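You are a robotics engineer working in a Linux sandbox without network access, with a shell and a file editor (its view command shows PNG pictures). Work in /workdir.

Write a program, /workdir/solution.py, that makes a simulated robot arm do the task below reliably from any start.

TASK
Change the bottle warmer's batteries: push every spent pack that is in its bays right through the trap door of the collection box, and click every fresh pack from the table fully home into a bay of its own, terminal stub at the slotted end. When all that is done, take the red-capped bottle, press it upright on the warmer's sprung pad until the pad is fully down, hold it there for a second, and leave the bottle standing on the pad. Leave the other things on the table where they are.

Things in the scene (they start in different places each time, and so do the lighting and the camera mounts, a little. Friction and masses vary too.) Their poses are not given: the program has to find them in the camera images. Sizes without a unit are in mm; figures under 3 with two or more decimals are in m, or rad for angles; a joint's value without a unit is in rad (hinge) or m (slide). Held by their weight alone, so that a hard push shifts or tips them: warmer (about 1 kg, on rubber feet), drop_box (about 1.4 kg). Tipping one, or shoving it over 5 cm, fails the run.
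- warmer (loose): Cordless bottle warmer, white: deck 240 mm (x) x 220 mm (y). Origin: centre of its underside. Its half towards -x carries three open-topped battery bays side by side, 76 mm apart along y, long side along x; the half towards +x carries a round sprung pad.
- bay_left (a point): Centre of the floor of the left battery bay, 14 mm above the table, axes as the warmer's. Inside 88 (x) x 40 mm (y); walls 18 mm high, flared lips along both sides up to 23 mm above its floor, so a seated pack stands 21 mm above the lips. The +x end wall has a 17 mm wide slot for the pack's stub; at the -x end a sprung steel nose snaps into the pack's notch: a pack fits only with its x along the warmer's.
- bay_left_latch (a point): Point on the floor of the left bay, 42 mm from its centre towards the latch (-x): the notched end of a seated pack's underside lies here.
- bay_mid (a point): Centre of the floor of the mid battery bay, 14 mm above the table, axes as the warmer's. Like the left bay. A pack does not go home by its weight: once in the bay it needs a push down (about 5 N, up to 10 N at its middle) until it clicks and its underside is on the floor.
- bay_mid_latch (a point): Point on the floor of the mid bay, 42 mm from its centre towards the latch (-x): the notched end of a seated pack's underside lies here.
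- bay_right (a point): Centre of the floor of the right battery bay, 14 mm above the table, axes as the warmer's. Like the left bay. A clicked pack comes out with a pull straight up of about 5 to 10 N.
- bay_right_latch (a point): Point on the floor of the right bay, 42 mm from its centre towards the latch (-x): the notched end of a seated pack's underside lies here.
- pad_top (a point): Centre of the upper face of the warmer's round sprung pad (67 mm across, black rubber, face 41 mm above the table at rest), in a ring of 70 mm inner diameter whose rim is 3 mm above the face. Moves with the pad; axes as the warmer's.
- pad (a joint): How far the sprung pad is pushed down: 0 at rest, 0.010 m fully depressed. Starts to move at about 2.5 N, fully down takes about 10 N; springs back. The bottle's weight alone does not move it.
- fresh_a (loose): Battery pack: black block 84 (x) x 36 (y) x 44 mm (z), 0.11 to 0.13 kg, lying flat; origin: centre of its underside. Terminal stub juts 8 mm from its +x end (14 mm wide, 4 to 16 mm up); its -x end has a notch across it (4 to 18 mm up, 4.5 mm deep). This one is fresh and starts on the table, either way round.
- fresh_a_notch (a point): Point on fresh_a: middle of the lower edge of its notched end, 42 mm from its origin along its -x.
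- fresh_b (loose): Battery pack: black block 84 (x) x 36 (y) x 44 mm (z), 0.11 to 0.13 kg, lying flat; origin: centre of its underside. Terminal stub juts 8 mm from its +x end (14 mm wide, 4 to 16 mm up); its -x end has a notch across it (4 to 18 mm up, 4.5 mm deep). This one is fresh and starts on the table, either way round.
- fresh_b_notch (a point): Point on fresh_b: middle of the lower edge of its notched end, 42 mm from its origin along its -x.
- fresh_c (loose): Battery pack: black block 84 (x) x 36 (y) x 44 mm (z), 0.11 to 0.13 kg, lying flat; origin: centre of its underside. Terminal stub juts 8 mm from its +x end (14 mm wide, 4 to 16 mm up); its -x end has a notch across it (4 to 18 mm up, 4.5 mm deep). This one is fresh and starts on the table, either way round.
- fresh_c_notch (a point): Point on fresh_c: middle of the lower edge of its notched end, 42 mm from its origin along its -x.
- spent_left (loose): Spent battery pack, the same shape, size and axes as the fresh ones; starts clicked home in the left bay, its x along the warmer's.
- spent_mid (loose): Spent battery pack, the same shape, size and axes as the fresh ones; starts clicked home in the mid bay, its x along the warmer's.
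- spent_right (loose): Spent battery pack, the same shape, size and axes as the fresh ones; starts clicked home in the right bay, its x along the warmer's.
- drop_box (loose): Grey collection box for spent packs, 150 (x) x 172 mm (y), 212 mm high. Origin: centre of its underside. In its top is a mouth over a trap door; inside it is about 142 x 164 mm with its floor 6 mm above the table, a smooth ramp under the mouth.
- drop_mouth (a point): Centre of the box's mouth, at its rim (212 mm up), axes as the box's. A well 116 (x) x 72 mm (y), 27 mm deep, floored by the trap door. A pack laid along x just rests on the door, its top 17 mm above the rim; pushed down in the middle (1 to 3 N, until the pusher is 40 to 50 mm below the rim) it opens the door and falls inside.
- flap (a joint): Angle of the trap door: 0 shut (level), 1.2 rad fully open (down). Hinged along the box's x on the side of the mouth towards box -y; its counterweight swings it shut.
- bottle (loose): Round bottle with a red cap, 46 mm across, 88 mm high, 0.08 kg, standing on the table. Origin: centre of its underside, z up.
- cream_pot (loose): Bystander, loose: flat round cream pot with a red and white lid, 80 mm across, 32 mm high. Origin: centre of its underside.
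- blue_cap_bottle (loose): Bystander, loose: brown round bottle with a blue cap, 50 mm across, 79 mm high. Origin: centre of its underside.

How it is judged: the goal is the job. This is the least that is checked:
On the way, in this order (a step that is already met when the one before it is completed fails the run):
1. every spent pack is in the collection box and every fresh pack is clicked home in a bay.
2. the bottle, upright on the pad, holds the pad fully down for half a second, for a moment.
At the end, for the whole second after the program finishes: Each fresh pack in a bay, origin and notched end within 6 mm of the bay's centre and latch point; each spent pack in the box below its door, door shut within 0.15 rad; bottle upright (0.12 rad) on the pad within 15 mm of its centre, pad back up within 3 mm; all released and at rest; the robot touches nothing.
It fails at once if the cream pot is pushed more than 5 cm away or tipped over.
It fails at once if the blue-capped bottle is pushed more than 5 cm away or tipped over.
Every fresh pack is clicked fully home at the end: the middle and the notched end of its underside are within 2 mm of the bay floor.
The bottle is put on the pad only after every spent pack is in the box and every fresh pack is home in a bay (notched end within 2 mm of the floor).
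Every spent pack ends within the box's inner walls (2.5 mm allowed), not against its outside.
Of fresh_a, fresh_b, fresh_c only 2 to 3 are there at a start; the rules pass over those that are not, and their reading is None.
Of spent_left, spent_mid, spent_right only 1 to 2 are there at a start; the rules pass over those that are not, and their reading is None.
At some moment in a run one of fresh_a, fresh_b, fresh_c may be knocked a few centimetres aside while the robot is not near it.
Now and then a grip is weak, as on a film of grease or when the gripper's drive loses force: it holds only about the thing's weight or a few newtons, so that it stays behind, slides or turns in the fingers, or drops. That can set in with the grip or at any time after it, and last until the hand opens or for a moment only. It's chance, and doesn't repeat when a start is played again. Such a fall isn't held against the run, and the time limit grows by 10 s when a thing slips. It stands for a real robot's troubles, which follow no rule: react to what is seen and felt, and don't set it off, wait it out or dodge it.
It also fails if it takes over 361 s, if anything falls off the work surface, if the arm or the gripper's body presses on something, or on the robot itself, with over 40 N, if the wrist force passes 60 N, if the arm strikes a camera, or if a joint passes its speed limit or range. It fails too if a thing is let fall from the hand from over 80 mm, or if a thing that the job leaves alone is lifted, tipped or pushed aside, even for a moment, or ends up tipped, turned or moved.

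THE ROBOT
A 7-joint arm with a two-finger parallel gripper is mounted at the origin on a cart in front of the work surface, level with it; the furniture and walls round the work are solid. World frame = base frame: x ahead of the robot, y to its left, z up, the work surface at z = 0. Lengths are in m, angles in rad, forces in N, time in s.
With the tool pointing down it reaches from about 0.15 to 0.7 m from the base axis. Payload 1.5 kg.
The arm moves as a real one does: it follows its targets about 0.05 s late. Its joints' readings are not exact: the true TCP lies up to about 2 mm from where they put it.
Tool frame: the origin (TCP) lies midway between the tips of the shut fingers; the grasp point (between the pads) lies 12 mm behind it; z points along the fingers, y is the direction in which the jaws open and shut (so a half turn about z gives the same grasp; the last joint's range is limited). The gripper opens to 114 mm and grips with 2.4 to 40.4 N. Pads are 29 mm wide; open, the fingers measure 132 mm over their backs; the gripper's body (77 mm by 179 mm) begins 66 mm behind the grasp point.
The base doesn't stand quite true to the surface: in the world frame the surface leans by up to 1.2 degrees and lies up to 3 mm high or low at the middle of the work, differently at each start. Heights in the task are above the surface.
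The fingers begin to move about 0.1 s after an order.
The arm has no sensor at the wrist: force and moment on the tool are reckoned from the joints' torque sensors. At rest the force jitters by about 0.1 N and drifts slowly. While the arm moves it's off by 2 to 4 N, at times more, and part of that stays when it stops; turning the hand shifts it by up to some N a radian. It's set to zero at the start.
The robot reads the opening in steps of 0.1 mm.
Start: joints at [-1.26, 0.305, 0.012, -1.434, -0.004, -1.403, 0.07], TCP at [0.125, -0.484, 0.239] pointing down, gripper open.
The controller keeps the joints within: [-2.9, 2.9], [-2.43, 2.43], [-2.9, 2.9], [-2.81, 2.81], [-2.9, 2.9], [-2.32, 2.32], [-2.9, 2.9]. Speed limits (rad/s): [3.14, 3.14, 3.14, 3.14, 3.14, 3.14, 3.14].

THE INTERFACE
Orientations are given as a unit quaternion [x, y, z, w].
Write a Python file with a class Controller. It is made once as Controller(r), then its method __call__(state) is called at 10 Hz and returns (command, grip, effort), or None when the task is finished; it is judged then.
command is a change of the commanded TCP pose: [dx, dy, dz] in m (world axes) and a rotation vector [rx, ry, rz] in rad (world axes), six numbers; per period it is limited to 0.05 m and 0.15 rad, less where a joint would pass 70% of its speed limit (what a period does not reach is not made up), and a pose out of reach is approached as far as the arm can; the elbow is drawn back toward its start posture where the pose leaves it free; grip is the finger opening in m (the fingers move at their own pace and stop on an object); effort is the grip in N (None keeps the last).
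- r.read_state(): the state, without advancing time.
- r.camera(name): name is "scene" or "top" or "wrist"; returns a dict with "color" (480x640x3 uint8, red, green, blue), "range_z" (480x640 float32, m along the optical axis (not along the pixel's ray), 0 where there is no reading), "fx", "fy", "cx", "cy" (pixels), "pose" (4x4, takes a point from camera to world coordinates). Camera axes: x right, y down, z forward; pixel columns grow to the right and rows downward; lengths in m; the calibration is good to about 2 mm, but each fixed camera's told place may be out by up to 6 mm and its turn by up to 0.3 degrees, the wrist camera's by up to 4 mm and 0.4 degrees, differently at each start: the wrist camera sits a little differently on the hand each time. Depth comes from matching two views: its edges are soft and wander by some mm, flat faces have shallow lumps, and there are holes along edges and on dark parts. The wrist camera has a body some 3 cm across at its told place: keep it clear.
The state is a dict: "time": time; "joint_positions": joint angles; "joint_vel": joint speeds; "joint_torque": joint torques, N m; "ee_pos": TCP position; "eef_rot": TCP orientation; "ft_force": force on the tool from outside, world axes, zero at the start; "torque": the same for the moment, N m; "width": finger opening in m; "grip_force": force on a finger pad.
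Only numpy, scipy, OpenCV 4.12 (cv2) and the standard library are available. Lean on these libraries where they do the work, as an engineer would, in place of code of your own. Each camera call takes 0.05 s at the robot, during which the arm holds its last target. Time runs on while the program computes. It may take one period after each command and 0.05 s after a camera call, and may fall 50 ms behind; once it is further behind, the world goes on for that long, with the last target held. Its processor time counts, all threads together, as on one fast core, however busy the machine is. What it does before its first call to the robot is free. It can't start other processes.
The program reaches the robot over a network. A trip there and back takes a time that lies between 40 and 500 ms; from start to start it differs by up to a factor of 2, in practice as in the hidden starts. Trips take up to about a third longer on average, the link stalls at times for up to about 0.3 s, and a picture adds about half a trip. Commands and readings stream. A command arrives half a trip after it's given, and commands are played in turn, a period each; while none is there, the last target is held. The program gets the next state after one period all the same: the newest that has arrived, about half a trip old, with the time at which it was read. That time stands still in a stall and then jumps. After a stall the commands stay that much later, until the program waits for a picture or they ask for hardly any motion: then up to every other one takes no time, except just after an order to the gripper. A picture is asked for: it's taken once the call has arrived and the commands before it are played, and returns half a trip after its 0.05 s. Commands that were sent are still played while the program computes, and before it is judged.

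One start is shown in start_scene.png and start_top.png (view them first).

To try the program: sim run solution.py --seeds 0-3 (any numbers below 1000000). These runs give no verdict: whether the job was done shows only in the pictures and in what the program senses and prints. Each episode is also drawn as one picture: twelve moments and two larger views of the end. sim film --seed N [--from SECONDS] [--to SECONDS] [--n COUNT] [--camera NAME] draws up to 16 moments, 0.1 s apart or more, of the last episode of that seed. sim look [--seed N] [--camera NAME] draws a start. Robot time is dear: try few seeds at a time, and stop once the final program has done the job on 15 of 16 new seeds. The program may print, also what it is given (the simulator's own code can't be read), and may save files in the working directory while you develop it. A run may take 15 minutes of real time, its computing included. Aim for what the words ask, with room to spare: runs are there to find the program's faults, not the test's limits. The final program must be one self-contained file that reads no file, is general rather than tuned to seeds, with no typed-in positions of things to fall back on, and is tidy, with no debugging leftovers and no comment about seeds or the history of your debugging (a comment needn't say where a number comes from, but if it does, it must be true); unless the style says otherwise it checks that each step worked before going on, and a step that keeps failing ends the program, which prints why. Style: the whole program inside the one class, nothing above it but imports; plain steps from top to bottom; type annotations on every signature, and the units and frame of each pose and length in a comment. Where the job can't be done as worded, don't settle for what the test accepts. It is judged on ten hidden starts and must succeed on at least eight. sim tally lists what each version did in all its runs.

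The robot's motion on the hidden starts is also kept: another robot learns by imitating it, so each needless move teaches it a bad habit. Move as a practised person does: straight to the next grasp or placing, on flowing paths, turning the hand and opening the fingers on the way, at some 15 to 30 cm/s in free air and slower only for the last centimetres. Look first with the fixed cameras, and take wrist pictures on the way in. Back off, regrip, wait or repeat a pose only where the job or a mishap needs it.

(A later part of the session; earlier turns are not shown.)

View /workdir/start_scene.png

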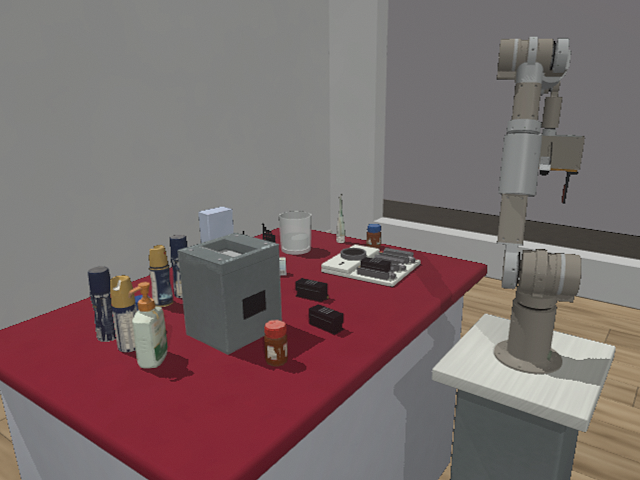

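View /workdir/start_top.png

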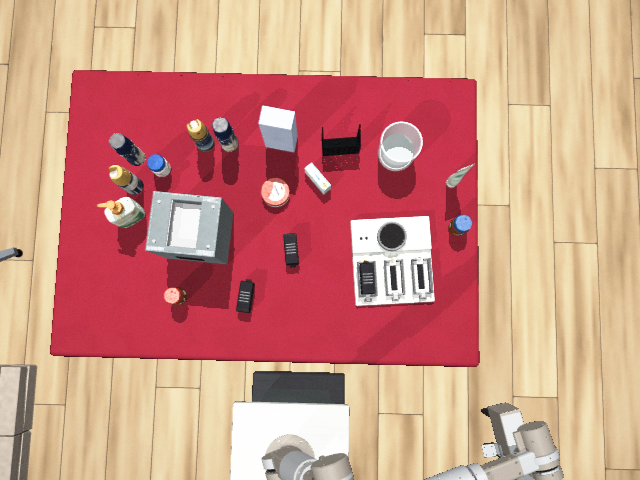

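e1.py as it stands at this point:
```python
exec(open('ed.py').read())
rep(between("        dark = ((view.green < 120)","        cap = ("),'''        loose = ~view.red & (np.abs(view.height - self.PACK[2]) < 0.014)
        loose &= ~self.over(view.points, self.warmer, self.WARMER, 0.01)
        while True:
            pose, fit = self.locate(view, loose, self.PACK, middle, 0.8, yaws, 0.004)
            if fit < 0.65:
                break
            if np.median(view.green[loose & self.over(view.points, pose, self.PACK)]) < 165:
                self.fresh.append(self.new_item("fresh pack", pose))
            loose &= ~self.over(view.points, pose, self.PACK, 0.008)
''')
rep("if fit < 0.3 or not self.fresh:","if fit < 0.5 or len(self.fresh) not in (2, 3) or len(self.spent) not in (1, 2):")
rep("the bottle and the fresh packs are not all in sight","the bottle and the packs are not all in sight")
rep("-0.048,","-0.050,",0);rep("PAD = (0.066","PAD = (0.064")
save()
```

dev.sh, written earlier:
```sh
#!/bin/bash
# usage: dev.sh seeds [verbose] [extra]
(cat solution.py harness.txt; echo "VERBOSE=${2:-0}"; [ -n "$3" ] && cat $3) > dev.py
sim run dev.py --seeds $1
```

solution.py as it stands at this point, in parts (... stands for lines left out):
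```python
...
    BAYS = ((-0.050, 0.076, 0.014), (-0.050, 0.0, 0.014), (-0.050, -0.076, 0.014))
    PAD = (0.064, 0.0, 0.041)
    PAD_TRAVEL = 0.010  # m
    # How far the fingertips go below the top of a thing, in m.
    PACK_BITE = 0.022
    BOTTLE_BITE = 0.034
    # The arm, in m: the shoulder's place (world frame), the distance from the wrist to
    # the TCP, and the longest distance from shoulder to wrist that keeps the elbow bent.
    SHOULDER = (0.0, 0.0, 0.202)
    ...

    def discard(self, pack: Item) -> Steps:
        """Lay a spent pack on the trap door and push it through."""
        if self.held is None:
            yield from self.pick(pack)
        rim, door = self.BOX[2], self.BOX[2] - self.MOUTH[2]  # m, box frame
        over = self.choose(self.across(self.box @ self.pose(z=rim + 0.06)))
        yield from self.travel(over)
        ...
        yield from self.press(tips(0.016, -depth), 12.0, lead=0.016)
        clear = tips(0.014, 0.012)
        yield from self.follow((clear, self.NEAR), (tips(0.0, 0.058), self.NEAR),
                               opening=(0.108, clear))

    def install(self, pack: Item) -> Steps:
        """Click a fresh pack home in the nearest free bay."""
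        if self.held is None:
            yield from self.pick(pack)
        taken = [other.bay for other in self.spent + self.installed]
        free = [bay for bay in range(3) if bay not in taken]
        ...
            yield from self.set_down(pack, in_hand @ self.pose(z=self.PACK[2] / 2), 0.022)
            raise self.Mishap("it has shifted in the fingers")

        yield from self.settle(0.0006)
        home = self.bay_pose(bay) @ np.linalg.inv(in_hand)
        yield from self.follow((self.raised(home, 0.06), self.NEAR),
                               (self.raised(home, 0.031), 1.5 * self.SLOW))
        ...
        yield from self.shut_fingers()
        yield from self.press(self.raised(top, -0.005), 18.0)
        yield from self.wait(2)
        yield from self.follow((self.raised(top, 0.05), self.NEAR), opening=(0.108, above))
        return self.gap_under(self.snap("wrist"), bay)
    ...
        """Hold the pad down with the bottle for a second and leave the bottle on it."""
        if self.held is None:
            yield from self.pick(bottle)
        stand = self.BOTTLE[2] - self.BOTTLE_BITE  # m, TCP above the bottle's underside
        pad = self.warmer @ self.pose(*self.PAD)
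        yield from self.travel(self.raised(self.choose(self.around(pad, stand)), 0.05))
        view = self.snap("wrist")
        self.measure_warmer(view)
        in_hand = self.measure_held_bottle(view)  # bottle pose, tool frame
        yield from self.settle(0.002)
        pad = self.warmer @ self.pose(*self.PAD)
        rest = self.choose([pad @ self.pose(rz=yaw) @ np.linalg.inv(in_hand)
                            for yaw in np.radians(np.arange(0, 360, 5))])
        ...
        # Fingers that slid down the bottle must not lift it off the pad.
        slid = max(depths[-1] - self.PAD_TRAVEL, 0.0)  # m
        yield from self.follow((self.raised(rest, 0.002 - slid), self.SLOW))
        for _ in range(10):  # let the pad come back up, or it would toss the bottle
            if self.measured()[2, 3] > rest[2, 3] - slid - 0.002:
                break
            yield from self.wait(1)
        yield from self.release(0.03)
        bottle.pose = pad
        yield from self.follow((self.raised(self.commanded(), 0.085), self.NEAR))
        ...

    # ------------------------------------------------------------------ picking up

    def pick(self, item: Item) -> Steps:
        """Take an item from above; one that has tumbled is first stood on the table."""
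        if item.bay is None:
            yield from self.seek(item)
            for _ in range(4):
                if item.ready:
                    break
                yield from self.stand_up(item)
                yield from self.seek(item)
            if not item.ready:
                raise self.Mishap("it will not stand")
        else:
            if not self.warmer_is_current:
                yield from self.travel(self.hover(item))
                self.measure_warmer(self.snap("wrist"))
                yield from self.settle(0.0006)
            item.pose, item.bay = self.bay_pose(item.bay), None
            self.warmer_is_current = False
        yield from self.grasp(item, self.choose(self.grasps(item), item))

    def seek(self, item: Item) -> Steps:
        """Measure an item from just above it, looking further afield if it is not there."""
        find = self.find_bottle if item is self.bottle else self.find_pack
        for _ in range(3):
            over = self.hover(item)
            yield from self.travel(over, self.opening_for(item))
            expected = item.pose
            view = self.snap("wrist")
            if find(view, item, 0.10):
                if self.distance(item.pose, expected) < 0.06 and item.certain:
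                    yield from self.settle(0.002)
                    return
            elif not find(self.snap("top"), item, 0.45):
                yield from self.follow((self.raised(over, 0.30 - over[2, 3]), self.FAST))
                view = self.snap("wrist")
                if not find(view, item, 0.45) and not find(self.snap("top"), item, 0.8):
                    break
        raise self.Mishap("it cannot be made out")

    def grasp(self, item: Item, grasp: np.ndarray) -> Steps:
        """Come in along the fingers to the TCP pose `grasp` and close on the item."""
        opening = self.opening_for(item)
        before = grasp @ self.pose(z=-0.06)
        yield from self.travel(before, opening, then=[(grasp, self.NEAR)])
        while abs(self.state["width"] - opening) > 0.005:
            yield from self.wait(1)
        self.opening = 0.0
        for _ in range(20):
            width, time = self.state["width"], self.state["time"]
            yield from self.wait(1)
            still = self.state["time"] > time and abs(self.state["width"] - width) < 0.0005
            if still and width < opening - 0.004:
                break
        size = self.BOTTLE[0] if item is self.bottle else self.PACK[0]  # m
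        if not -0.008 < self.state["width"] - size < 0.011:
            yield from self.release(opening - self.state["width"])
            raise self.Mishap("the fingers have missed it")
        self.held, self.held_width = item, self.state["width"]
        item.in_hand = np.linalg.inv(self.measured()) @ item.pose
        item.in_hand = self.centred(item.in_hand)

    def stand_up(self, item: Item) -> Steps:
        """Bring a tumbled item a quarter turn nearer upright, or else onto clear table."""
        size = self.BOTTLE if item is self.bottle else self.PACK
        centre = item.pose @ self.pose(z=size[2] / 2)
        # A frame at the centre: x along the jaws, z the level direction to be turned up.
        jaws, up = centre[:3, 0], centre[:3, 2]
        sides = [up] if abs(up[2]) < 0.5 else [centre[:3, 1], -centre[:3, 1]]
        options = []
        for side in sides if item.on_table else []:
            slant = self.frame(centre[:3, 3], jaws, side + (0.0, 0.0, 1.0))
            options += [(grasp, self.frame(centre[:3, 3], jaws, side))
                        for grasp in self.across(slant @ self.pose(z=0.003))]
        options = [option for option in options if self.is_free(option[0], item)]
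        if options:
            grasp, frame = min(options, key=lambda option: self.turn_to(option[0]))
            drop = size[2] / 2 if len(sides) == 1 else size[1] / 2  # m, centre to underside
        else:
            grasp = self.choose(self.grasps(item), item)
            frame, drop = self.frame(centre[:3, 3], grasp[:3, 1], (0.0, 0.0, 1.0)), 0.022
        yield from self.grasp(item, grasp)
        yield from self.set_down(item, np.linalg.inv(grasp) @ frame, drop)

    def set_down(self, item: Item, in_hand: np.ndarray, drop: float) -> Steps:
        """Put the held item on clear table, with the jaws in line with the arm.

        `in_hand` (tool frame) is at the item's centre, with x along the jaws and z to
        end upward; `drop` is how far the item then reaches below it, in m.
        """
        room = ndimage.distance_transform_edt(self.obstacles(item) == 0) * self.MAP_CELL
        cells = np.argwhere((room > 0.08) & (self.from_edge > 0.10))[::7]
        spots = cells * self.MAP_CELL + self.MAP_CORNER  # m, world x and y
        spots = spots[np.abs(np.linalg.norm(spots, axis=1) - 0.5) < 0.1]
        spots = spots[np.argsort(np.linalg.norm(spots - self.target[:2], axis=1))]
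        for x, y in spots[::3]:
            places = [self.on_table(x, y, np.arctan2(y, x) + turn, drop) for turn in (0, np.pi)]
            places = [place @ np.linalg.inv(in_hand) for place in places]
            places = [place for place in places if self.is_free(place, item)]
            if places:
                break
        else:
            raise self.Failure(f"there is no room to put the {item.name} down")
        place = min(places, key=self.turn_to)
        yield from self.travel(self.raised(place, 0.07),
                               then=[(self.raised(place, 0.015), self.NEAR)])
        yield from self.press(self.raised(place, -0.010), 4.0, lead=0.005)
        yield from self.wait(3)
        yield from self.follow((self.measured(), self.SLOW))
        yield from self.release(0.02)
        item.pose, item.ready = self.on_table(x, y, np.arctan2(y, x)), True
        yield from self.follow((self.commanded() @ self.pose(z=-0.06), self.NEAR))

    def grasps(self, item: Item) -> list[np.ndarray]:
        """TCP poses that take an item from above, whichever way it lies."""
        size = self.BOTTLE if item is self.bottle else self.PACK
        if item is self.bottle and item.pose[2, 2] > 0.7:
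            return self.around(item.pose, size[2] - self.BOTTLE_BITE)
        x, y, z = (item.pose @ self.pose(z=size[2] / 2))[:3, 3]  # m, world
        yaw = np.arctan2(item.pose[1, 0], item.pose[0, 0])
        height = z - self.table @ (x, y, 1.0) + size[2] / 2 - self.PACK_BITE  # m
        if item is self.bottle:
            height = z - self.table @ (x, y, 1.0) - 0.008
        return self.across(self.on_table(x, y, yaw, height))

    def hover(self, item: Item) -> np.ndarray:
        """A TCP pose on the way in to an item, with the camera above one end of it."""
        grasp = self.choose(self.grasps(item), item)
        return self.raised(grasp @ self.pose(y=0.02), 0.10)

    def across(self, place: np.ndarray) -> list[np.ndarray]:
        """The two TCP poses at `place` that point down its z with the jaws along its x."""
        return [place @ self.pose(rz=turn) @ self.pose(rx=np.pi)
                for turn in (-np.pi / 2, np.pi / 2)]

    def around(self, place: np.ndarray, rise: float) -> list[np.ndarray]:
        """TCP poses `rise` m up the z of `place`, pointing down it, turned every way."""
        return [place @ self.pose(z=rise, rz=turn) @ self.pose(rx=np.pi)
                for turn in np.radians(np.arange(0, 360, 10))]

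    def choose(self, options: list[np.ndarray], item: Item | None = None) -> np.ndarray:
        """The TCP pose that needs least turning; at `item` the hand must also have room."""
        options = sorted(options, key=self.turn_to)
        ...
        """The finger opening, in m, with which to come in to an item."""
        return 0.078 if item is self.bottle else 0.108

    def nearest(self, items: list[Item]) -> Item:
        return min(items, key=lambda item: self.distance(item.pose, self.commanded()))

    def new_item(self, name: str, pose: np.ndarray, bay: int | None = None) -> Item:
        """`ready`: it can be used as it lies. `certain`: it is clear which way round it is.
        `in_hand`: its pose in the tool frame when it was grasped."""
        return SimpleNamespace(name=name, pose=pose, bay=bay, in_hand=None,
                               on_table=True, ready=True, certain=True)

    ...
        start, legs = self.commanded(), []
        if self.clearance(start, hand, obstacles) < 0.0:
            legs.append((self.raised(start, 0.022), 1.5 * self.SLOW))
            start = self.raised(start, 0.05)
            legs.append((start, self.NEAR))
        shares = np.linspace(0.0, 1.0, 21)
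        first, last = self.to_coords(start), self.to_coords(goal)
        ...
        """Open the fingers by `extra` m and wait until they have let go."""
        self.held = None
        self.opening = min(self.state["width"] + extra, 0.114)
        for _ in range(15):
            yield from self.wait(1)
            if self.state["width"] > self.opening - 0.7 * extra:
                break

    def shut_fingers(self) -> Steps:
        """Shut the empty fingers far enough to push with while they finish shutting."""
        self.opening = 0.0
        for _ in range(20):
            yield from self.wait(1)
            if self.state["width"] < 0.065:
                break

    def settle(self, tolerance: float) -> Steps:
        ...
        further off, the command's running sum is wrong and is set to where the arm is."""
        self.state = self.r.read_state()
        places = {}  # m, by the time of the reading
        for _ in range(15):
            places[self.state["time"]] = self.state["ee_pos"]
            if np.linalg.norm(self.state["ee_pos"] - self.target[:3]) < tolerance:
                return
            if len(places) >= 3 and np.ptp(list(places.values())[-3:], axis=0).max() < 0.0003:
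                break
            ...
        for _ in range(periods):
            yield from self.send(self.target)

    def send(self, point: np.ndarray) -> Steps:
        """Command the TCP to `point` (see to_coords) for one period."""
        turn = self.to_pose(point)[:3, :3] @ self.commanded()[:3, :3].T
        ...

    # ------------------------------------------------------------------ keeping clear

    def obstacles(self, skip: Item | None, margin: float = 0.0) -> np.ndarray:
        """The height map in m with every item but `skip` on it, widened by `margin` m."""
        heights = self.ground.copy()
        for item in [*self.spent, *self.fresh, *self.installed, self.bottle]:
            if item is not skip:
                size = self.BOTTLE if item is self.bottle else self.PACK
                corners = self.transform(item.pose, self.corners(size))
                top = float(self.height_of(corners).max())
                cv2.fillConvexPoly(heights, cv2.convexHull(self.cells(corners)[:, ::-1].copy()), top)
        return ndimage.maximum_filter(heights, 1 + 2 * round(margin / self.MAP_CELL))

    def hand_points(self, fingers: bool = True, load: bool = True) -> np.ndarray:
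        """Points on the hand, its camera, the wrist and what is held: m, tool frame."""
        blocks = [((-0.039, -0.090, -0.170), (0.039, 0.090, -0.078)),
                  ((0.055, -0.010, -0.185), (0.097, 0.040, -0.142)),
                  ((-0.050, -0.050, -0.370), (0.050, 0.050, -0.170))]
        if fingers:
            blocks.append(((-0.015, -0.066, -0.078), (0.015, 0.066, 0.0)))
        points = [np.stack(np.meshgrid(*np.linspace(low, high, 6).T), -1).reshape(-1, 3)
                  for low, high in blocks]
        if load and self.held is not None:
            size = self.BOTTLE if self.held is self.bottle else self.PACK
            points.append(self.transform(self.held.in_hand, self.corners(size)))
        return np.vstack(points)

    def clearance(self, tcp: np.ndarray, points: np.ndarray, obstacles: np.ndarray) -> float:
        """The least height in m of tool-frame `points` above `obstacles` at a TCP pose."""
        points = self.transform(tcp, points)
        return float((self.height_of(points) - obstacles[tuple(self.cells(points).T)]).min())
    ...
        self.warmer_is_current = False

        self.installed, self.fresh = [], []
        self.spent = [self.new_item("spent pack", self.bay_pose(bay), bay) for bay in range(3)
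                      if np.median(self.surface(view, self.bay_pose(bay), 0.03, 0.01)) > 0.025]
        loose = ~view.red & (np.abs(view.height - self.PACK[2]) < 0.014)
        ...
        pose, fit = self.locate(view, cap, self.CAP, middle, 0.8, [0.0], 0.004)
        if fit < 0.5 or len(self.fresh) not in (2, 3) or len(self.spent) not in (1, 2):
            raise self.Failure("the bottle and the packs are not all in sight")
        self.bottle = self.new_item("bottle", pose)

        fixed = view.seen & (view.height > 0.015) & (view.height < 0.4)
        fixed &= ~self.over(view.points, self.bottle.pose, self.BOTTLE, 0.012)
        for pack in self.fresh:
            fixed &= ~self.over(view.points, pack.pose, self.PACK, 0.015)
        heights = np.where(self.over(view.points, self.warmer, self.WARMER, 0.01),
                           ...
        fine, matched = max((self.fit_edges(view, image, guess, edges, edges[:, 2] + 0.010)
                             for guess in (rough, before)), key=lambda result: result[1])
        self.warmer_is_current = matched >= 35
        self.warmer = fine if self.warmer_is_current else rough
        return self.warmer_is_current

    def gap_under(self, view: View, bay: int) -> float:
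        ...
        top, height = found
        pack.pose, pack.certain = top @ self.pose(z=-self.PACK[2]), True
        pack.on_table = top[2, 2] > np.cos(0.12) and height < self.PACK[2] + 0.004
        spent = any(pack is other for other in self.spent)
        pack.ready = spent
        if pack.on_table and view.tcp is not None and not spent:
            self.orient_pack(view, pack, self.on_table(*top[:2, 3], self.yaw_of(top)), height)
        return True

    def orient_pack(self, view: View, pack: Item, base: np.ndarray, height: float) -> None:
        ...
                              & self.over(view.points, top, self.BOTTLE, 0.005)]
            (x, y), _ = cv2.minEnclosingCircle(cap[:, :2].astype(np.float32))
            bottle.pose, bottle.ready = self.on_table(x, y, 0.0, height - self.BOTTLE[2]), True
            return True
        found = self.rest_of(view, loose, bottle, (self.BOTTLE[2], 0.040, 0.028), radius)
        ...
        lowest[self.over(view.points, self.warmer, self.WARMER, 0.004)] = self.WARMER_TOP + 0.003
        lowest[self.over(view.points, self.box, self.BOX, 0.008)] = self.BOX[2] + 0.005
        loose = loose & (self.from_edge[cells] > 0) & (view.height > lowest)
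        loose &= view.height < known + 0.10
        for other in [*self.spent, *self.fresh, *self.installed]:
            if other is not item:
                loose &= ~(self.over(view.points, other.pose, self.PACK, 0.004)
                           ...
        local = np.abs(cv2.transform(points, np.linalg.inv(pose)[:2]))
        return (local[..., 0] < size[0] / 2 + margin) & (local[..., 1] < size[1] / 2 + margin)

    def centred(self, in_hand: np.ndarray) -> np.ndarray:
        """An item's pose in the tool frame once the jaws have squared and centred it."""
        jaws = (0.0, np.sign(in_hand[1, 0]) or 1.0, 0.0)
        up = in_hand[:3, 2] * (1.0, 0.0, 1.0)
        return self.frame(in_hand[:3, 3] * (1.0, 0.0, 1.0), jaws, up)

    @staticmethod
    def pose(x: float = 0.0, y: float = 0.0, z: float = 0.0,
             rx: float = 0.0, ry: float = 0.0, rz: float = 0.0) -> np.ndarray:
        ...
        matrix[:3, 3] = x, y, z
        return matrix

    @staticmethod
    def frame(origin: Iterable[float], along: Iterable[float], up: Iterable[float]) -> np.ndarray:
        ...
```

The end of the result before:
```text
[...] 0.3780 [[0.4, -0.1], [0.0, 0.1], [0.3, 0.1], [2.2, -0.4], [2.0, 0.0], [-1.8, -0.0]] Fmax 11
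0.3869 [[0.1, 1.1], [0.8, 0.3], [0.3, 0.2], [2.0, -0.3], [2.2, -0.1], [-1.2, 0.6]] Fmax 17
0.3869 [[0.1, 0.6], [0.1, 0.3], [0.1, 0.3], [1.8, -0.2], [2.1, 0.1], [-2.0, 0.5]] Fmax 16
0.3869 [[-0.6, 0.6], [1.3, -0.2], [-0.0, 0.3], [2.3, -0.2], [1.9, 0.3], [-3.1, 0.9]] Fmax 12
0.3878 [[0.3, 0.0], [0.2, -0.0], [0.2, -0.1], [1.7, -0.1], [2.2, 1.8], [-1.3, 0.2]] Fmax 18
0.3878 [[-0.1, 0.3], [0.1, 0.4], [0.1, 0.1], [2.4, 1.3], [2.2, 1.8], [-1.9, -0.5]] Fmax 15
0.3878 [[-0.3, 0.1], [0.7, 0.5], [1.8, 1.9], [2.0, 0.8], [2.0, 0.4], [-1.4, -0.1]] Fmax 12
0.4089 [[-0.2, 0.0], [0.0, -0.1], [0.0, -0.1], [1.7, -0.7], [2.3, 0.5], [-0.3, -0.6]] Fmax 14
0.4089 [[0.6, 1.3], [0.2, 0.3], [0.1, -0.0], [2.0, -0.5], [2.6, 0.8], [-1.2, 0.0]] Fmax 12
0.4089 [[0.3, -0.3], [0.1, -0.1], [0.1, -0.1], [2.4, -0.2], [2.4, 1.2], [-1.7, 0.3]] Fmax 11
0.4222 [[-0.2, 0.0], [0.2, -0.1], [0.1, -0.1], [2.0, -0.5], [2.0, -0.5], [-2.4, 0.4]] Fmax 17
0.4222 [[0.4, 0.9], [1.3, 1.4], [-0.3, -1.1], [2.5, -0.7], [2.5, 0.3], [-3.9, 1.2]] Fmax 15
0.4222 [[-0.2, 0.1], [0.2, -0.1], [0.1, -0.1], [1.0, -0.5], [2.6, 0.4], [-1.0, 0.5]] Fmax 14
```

```bash
cd /workdir; cat > e1.py <<'E'
exec(open('ed.py').read())
rep('''        if self.held is None:
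            yield from self.pick(pack)
        rim, door''','''        if self.held is None and self.distance(pack.pose, self.box) < 0.08:
            found = yield from self.seek(pack)
            if not found and self.door_is_clear(self.snap("wrist")):
                print("The pack was lost over the mouth and is nowhere outside the box.")
                self.spent = [other for other in self.spent if other is not pack]
                return
        if self.held is None:
            yield from self.pick(pack)
        rim, door''')
rep("        yield from self.settle(0.0006)\n        home","        yield from self.settle(0.002)\n        home")
rep(between("    def pick(","    def set_down("),'''    def pick(self, item: Item) -> Steps:
        """Take an item from above. One that has tumbled or is hemmed in is first put right."""
        if item.bay is None:
            for _ in range(5):
                if not (yield from self.seek(item)):
                    raise self.Mishap("it cannot be made out")
                if item.ready and self.headroom(self.best_grasp(item), item, 0.01) > 0.0:
                    break
                yield from self.put_right(item)
            else:
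                raise self.Mishap("it cannot be put right")
        else:
            if not self.warmer_is_current:
                yield from self.travel(self.hover(item), self.OPEN)
                self.measure_warmer(self.snap("wrist"))
                yield from self.settle(0.0006)
            item.pose, item.bay = self.bay_pose(item.bay), None
            self.warmer_is_current = False
        yield from self.grasp(item, self.best_grasp(item))
        # The jaws have squared and centred it.
        origin, up = (item.in_hand[:3, column] * (1.0, 0.0, 1.0) for column in (3, 2))
        item.in_hand = self.frame(origin, (0.0, np.copysign(1.0, item.in_hand[1, 0]), 0.0), up)

    def seek(self, item: Item) -> Steps:
        """Measure an item from just above it, looking further afield if it is not there.
        True if it was found."""
        find = self.find_bottle if item is self.bottle else self.find_pack
        for _ in range(3):
            over, expected = self.hover(item), item.pose
            yield from self.travel(over, self.OPEN)
            if find(self.snap("wrist"), item, 0.10):
                if self.distance(item.pose, expected) < 0.06 and item.certain:
                    yield from self.settle(0.003)
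                    return True
            elif not find(self.snap("top"), item, 0.45):
                yield from self.follow((self.raised(over, max(0.3 - over[2, 3], 0.03)), self.FAST))
                if not find(self.snap("wrist"), item, 0.45) and not find(self.snap("top"), item, 0.8):
                    break
        return False

    def grasp(self, item: Item, tcp: np.ndarray) -> Steps:
        """Come in along the fingers to the TCP pose `tcp` and close on the item."""
        span = self.span(item, tcp)
        opening = min(span + 0.032, self.OPEN)  # m
        yield from self.travel(tcp @ self.pose(z=-0.06), opening, then=[(tcp, self.NEAR)])
        yield from self.wait_until(lambda: self.state["width"] < opening + 0.005)
        self.opening = 0.0
        yield from self.wait_until(lambda: self.state["width"] < opening - 0.004)
        yield from self.wait_until(lambda: self.state["grip_force"] > 1.5)
        yield from self.wait(1)
        if not -0.010 < self.state["width"] - span < 0.011:
            yield from self.release(max(opening - self.state["width"], 0.005))
            raise self.Mishap("the fingers have missed it")
        self.held, self.held_width = item, self.state["width"]
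        item.in_hand = np.linalg.inv(self.measured()) @ item.pose

    def put_right(self, item: Item) -> Steps:
        """Give a tumbled item a quarter turn toward upright, by taking it aslant from one
        side and setting it down aslant from the other; or else move it to clear table."""
        centre = item.pose @ self.pose(z=item.size[2] / 2)
        along, side, up, middle = centre[:3].T
        upside_down = up[2] < -0.5
        faces = [side, -side] if upside_down else [up]  # level directions to turn upward
        turns = [(tcp, face) for face in faces if item.on_table and up[2] < 0.5
                 for tcp in self.across(self.frame(middle, along, face + (0, 0, 1)) @ self.pose(z=0.003))
                 if self.is_free(tcp, item)]
        if turns:
            tcp, face = min(turns, key=lambda turn: self.turn_to(turn[0]))
            drop = item.size[1 if upside_down else 2] / 2
        else:
            holds = [(0, 0), (np.pi / 2, 0), (np.pi / 2, 0.4), (np.pi / 2, -0.4),
                     (0, 0.4), (0, -0.4), (0, 0.75), (0, -0.75)]  # rad: yaw, slant
            place = self.grasp_place(item)
            options = [tcp for yaw, slant in holds
                       for tcp in sorted(self.across(place @ self.pose(rz=yaw) @ self.pose(rx=slant)),
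                                         key=self.turn_to)]
            tcp = next((tcp for tcp in options if self.is_free(tcp, item)), self.best_grasp(item))
            face, drop = (0.0, 0.0, 1.0), self.PACK[2] / 2
        yield from self.grasp(item, tcp)
        yield from self.set_down(item, np.linalg.inv(tcp) @ self.frame(middle, along, face), drop)

''')
rep(between("    def set_down(","    def across("),'''    def set_down(self, item: Item, in_hand: np.ndarray, drop: float) -> Steps:
        """Put the held item on clear table.

        `in_hand` (tool frame) is at the item's centre; its z is to end upward and its x
        in line with the arm. `drop` is how far the item then reaches below it, in m.
        """
        room = ndimage.distance_transform_edt(self.obstacles(item) == 0) * self.MAP_CELL  # m
        cells = np.argwhere((room > 0.06) & (self.from_edge > 0.10))[::13]
        spots = cells * self.MAP_CELL + self.MAP_CORNER  # m, world x and y
        appeal = np.minimum(room[tuple(cells.T)], 0.12)
        appeal -= 0.1 * np.linalg.norm(spots - self.target[:2], axis=1)
        spots = [spot for spot in spots[np.argsort(-appeal)] if 0.38 < np.linalg.norm(spot) < 0.62]
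        for x, y in spots:
            places = [self.on_table(x, y, np.arctan2(y, x) + turn, drop) @ np.linalg.inv(in_hand)
                      for turn in (0.0, np.pi)]
            places = [place for place in places if self.is_free(place, item)]
            if places:
                break
        else:
            raise self.Failure(f"there is no room to put the {item.name} down")
        place = min(places, key=self.turn_to)
        yield from self.travel(self.raised(place, 0.07),
                               then=[(self.raised(place, 0.015), self.NEAR)])
        yield from self.press(self.raised(place, -0.010), 6.0, lead=0.006)
        yield from self.wait(3)
        yield from self.follow((self.measured(), self.SLOW))
        yield from self.wait(2)
        yield from self.release(0.02)
        item.pose = self.on_table(x, y, np.arctan2(y, x))
        yield from self.follow((self.commanded() @ self.pose(z=-0.07), self.NEAR))

    def grasp_place(self, item: Item) -> np.ndarray:
        """Where the fingertips go on an item that lies flat: a pose square to the table."""
        middle = (item.pose @ self.pose(z=item.size[2] / 2))[:3, 3]  # m, world
        height = self.height_of(middle) - (0.008 if item is self.bottle else 0.0)  # m
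        return self.on_table(*middle[:2], self.yaw_of(item.pose), height)

    def best_grasp(self, item: Item) -> np.ndarray:
        """The TCP pose that takes an item from above with room to spare and least turning."""
        if item is self.bottle and item.pose[2, 2] > 0.7:
            options = self.around(item.pose, self.BOTTLE_GRIP)
        else:
            options = self.across(self.grasp_place(item))
        body = self.hand_points(fingers=False, load=False)
        for margin in (0.02, 0.01):  # m
            obstacles = self.obstacles(item, margin)
            roomy = [tcp for tcp in options if self.clearance(tcp, body, obstacles) > 0.0]
            if roomy and (item is self.bottle or margin == 0.01):
                return self.choose(roomy)
        return self.choose(options)

    def hover(self, item: Item) -> np.ndarray:
        """A TCP pose on the way in to an item, with the camera above one end of it."""
        over = self.raised(self.best_grasp(item) @ self.pose(y=0.02), 0.10)
        return self.raised(over, max(0.015 - self.headroom(over, item, 0.02), 0.0))

''')
rep(between("    def choose(","    def nearest("),'''    def choose(self, options: list[np.ndarray]) -> np.ndarray:
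        """The TCP pose that the last joint allows and that needs least turning."""
        return min(options, key=lambda tcp: (not self.last_joint_allows(tcp), self.turn_to(tcp)))

    def span(self, item: Item, tcp: np.ndarray) -> float:
        """The item's size in m between the jaws at the TCP pose `tcp`."""
        x, y, z = np.abs(tcp[:3, 1] @ item.pose[:3, :3])
        if item is self.bottle:
            return self.BOTTLE[2 if z > 0.7 else 0]
        return self.PACK[int(np.argmax((x, y, z)))]

''')
rep('''    def clearance(self, tcp''','''    def headroom(self, tcp: np.ndarray, item: Item | None, margin: float) -> float:
        """The clearance in m of the hand's body at a TCP pose, keeping `margin` m aside."""
        body = self.hand_points(fingers=False, load=False)
        return self.clearance(tcp, body, self.obstacles(item, margin))

    def is_free(self, tcp: np.ndarray, item: Item) -> bool:
        """Whether the arm can take the TCP pose `tcp` with nothing but `item` in the way."""
        outward = tcp[:2, 2] @ tcp[:2, 3] / np.linalg.norm(tcp[:2, 3])
        if abs(outward) > 0.45 or self.stretch(tcp) > self.STRETCH or not self.last_joint_allows(tcp):
            return False
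        hand = self.hand_points(load=False, opening=min(self.span(item, tcp) + 0.032, self.OPEN))
        return self.clearance(tcp, hand, self.obstacles(item, 0.01)) > 0.003

    def clearance(self, tcp''')
rep(between("    def obstacles(","    def headroom("),'''    def obstacles(self, skip: Item | None, margin: float = 0.0) -> np.ndarray:
        """The height map in m with the box and every item but `skip`, widened by `margin` m."""
        heights = self.ground.copy()
        items = [*self.spent, *self.fresh, *self.installed, self.bottle]
        blocks = [(item.pose, item.size) for item in items if item is not skip]
        for pose, size in blocks + [(self.box, self.BOX)]:
            corners = self.transform(pose, self.corners(size))
            outline = cv2.convexHull(self.cells(corners)[:, ::-1].copy())
            cv2.fillConvexPoly(heights, outline, float(self.height_of(corners).max()))
        return cv2.dilate(heights, np.ones((1 + 2 * round(margin / self.MAP_CELL),) * 2))

    def hand_points(self, fingers: bool = True, load: bool = True,
                    opening: float = OPEN) -> np.ndarray:
        """Points in m, tool frame, on the hand's body, its camera and the wrist, and if asked
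        on the fingers (`opening` m apart) and on the held item."""
        blocks = [((-0.039, -0.090, -0.170), (0.039, 0.090, -0.078)),
                  ((0.058, -0.005, -0.182), (0.095, 0.035, -0.145)),
                  ((-0.045, -0.045, -0.370), (0.045, 0.045, -0.170))]
        if fingers:
            blocks.append(((-0.015, -opening / 2 - 0.01, -0.078), (0.015, opening / 2 + 0.01, 0.0)))
        points = [np.mgrid[x0:x1:6j, y0:y1:13j, z0:z1:6j].reshape(3, -1).T
                  for (x0, y0, z0), (x1, y1, z1) in blocks]
        if load and self.held is not None:
            points.append(self.transform(self.held.in_hand, self.corners(self.held.size)))
        return np.vstack(points)

''')
rep('''    def new_item(self, name: str, pose: np.ndarray, bay: int | None = None) -> Item:''','''    def new_item(self, name: str, pose: np.ndarray, size: tuple = PACK,
                 bay: int | None = None) -> Item:''')
rep("name=name, pose=pose, bay=bay,","name=name, pose=pose, size=size, bay=bay,")
rep('self.bay_pose(bay), bay) for','self.bay_pose(bay), bay=bay) for')
rep('self.new_item("bottle", pose)','self.new_item("bottle", pose, self.BOTTLE)')
rep(between("    # How far the fingertips go","    # The arm, in m"),'''    BOTTLE_GRIP = 0.054  # m, fingertips above the bottle's underside
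    OPEN = 0.108  # m between the fingers on the way in
''')
rep("        stand = self.BOTTLE[2] - self.BOTTLE_BITE  # m, TCP above the bottle's underside\n","")
rep("        yield from self.travel(self.raised(self.choose(self.around(pad, stand)), 0.05))","        yield from self.travel(self.choose(self.around(pad, self.BOTTLE_GRIP + 0.05)))")
rep("opening=(0.108,","opening=(self.OPEN,",0)
rep('''            start = self.raised(start, 0.05)
''','''            start = self.raised(start, max(0.05, 0.015 - self.headroom(start, self.held, 0.02)))
''')
rep(between("    def centred(","    @staticmethod"),"")
rep('''        for _ in range(15):
            yield from self.wait(1)
            if self.state["width"] > self.opening - 0.7 * extra:
                break
''','''        yield from self.wait_until(lambda: self.state["width"] > self.opening - 0.7 * extra)
''')
rep('''        for _ in range(20):
            yield from self.wait(1)
            if self.state["width"] < 0.065:
                break
''','''        yield from self.wait_until(lambda: self.state["width"] < 0.065)
''')
rep(between("        for _ in range(10):  # let the pad","        yield from self.release(0.03)"),'''        # The pad must come back up first, or it would toss the bottle.
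        yield from self.wait_until(lambda: self.measured()[2, 3] > rest[2, 3] - slid - 0.002)
''')
rep('''    def send(self''','''    def wait_until(self, condition: Callable[[], bool]) -> Steps:
        """Hold still until `condition` is met, but for 1.5 s at most."""
        for _ in range(15):
            if condition():
                return
            yield from self.wait(1)

    def send(self''')
rep('''        fixed &= ~self.over(view.points, self.bottle.pose, self.BOTTLE, 0.012)
''','''        fixed &= ~self.over(view.points, self.box, self.BOX, 0.015)
        fixed &= ~self.over(view.points, self.bottle.pose, self.BOTTLE, 0.012)
''')
rep('''        loose &= view.height < known + 0.10
''','''        loose &= view.height < np.maximum(lowest, self.WARMER_TOP) + 0.10
''')
rep('''        self.warmer = fine if self.warmer_is_current else rough
''','''        if self.warmer_is_current:
            self.warmer = fine
        else:
            self.warmer = before if self.distance(before, rough) < 0.006 else rough
''')
rep(between("        spent = any(pack is other","        return True"),'''        pack.ready = False
        if pack.on_table and view.tcp is not None:
            self.orient_pack(view, pack, self.on_table(*top[:2, 3], self.yaw_of(top)), height)
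        if any(pack is other for other in self.spent):
            pack.ready = pack.certain = True  # it may go into the box any way up
''')
save()
h=open('harness.txt').read()
h=h.replace("    def settle(s,tol):","""    def grasp(s,item,tcp):
        s.note('grasp',item.name,_f(tcp)); yield from super().grasp(item,tcp); s.grasped=getattr(s,'grasped',[])+[(item.name,s.state['time'])]
    def settle(s,tol):""")
open('harness.txt','w').write(h)
E
python3 e1.py; cat > inj.txt <<'E'
Logged=Controller
class Controller(Logged):
    def inject(s,out):
        if not hasattr(s,'done'): s.done=set(); s.left=0
        if s.held is not None and s.held.name not in s.done and s.held.name in DROP:
            if not hasattr(s,'p0') or s.p0[0] is not s.held: s.p0=(s.held,s.state['ee_pos'].copy())
            if np.linalg.norm(s.target[:2]-s.p0[1][:2])>DROP[s.held.name]:
                s.done.add(s.held.name); s.left=2; s.note('INJECT',s.held.name,s.target[:3].round(3))
        if s.left: s.left-=1; return out[0],s.held_width+.006,out[2]
        return out
DROP={'fresh pack':.05,'bottle':.06,'spent pack':.04}
E
./dev.sh 0-1 1 inj.txt | grep -v -e settle -e edges | cut -c1-170
```

```text
seed 0: ran (29.49 s, 1.17 s of it while the program computed)
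  peaks (forces smoothed over 0.04 s; joint_speed as a share of its limit): {'wrist_N': 5.62, 'joint_speed': 0.29}
  printed:
    0.0 mount [-2.6  1.1 -1.1] spent [2] fresh 2 W [ 565.3 -258.7    6.7] [  0.6   0.2 -10. ] B [647.8 290.6  12.7] [0.6 0.1 2. ]
    3.7 grasp spent pack [ 499.9 -322.8   36. ] [ 180.     0.7 -100.8]
    6.7 INJECT spent pack [ 0.513 -0.269  0.106]
    7.4 s, spent pack: it has slipped from the fingers.
    8.3 pack True 0.1 [ 522.3 -243.    31.2] [-17.5 -11.8   6. ] False True True 0.61
    9.8 pack True 0.1 [ 523.  -217.2   35.5] [ 38.8 -12.9   2. ] False True True 0.58
    10.1 grasp spent pack [ 519.6 -231.1   52.3] [-179.9    0.8  -88. ]
    12.3 s, spent pack: the fingers have missed it.
    13.7 pack True 0.1 [ 523.2 -218.5   34.6] [ 38.1 -12.8   2. ] False True True 0.6
    14.0 grasp spent pack [ 519.9 -232.2   51.5] [-179.9    0.8  -88. ]
    16.2 s, spent pack: the fingers have missed it.
    17.6 pack True 0.1 [ 523.4 -218.8   34.4] [ 37.7 -12.8   2. ] False True True 0.58
    17.9 grasp spent pack [ 520.  -232.4   51.4] [-179.9    0.8  -88. ]
    20.1 s, spent pack: the fingers have missed it.
    21.5 pack True 0.1 [ 523.5 -218.6   34.6] [ 37.9 -12.8   2. ] False True True 0.59
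    21.8 grasp spent pack [ 520.1 -232.3   51.6] [-179.9    0.8  -88. ]
    23.9 s, spent pack: the fingers have missed it.
    25.4 pack True 0.1 [ 526.6 -219.5   34.5] [ 37.3 -12.7   2. ] False True True 0.6
    25.6 grasp spent pack [ 523.2 -233.    51.6] [-179.9    0.8  -88. ]
    28.0 s, spent pack: the fingers have missed it.
    Giving up: 6 tries with the spent pack went wrong.
    key 0.4016
seed 1: ran (66.77 s, 1.52 s of it while the program computed)
  peaks (forces smoothed over 0.04 s; joint_speed as a share of its limit): {'wrist_N': 28.19, 'joint_speed': 0.43}
  printed:
    0.0 mount [-2.3 -2.7  0.1] spent [0] fresh 2 W [ 552.5 -195.1    4.4] [ 0.3  1.  10. ] B [621.  276.5   4. ] [0.1 1.  2. ]
    5.0 grasp spent pack [ 493.9 -136.2   36.8] [179.    0.2 -79.6]
    8.0 INJECT spent pack [ 0.51  -0.085  0.118]
    8.7 s, spent pack: it has slipped from the fingers.
    9.7 pack True 0.1 [485.9 -50.9   0.9] [ 0.2  1.1 11.8] True True True 0.96
    11.0 pack True 0.1 [485.8 -50.1   0.8] [ 0.3  1.1 11.9] True True True 0.92
    11.3 grasp spent pack [486.2 -50.2  22.8] [178.9   0.3 -78.1]
    16.1 box [624.  272.   -1.7] [-0.1  1.1 -1. ] 0.56
    16.1 inhand [ 1.   0.  21.9] [179.8   0.  -90. ] exp [ 0.   0.  21.9] [-180.    0.  -90.]
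    19.8 press short 5.8 Fz [0, 0, 0, 0, 0, 0, 2, 2] Fxy [1.9 1.9] lat [ 3.1 -9. ]
    20.6 press short 1.8 Fz [2, 3, 5, 0, -1, -1, 1, 3] Fxy [1.5 4.5] lat [-0.4  0.3]
    21.9 box [624.  270.5  -1.8] [-0.1  1.1 -2. ] 0.77
    21.9 door True 10393 [-1.  -0.6  0.1  0.8  1.2]
    24.2 pack True 0.1 [434.7 150.    1.4] [-0.2  1.  -9.8] True True True 0.95
    24.6 grasp fresh pack [435.1 150.   23.4] [179.8   1.   -9.8]
    30.6 press short 9.8 Fz [-1, -1, -1, 0, 0, -1, -1, 0, 4] Fxy [2.2 5.9] lat [0.2 0.3]
    34.5 pack True 0.1 [434.6 104.3   1.6] [ 0.1  1.2 14.9] True True True 0.93
    34.8 grasp fresh pack [435.1 104.4  23.6] [-178.8   -0.1  104.9]
    37.1 INJECT fresh pack [0.438 0.093 0.041]
    37.9 s, fresh pack: it has slipped from the fingers.
    38.8 pack True 0.1 [433.4  91.4   1.7] [  -0.2   -1.2 -165.6] True True True 0.91
    40.0 pack True 0.1 [433.4  91.    1.7] [  -0.1   -1.2 -165.3] True True False 0.95
    40.9 pack True 0.1 [433.2  90.8   1.7] [  -0.1   -1.2 -165.2] True True False 0.96
    40.9 s, fresh pack: it cannot be made out.
    42.0 pack True 0.1 [433.3  90.8   1.7] [  -0.1   -1.2 -165.3] True True True 0.95
    42.2 grasp fresh pack [433.8  90.9  23.7] [-178.8   -0.1  104.7]
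    47.4 inhand [-0.2  0.  22. ] [-179.9    0.   -90. ] exp [ 0. -0. 22.] [-180.    0.  -90.]
    49.9 press short 15.3 Fz [0, 1, 0, 1, 0, -1, -1, 0, 6, 18] Fxy [2.2 1.9] lat [ 0.2 -0.1]
    51.2 s, fresh pack: it has caught on the bay's wall.
    52.1 inhand [-0.1  0.  21.8] [-179.8    0.   -90. ] exp [ 0. -0. 22.] [-180.    0.  -90.]
    54.6 press short 15.3 Fz [-1, -1, 0, 0, -1, -1, -1, 1, 4, 17] Fxy [1.8 2.6] lat [ 0.4 -0.1]
    56.0 s, fresh pack: it has caught on the bay's wall.
    56.9 inhand [-0.1  0.  21.8] [-179.9    0.   -90. ] exp [ 0. -0. 22.] [-180.    0.  -90.]
    59.3 press short 15.3 Fz [-1, -1, -1, -1, 0, -1, 0, -1, 9, 17] Fxy [1.6 2.4] lat [0.5 0.1]
    60.7 s, fresh pack: it has caught on the bay's wall.
    61.6 inhand [-0.1  0.  21.7] [-180.    0.  -90.] exp [ 0. -0. 22.] [-180.    0.  -90.]
    64.0 press short 15.4 Fz [-2, -1, -1, -1, 0, -2, -1, 0, 10, 17] Fxy [3.1 2.8] lat [ 0.5 -0. ]
    65.4 s, fresh pack: it has caught on the bay's wall.
    Giving up: 6 tries with the fresh pack went wrong.
    key 0.4279
seed 0 drawn, picture: /workdir/pics/film_18_0.png
seed 1 drawn, picture: /workdir/pics/film_18_1.png
2 run
```

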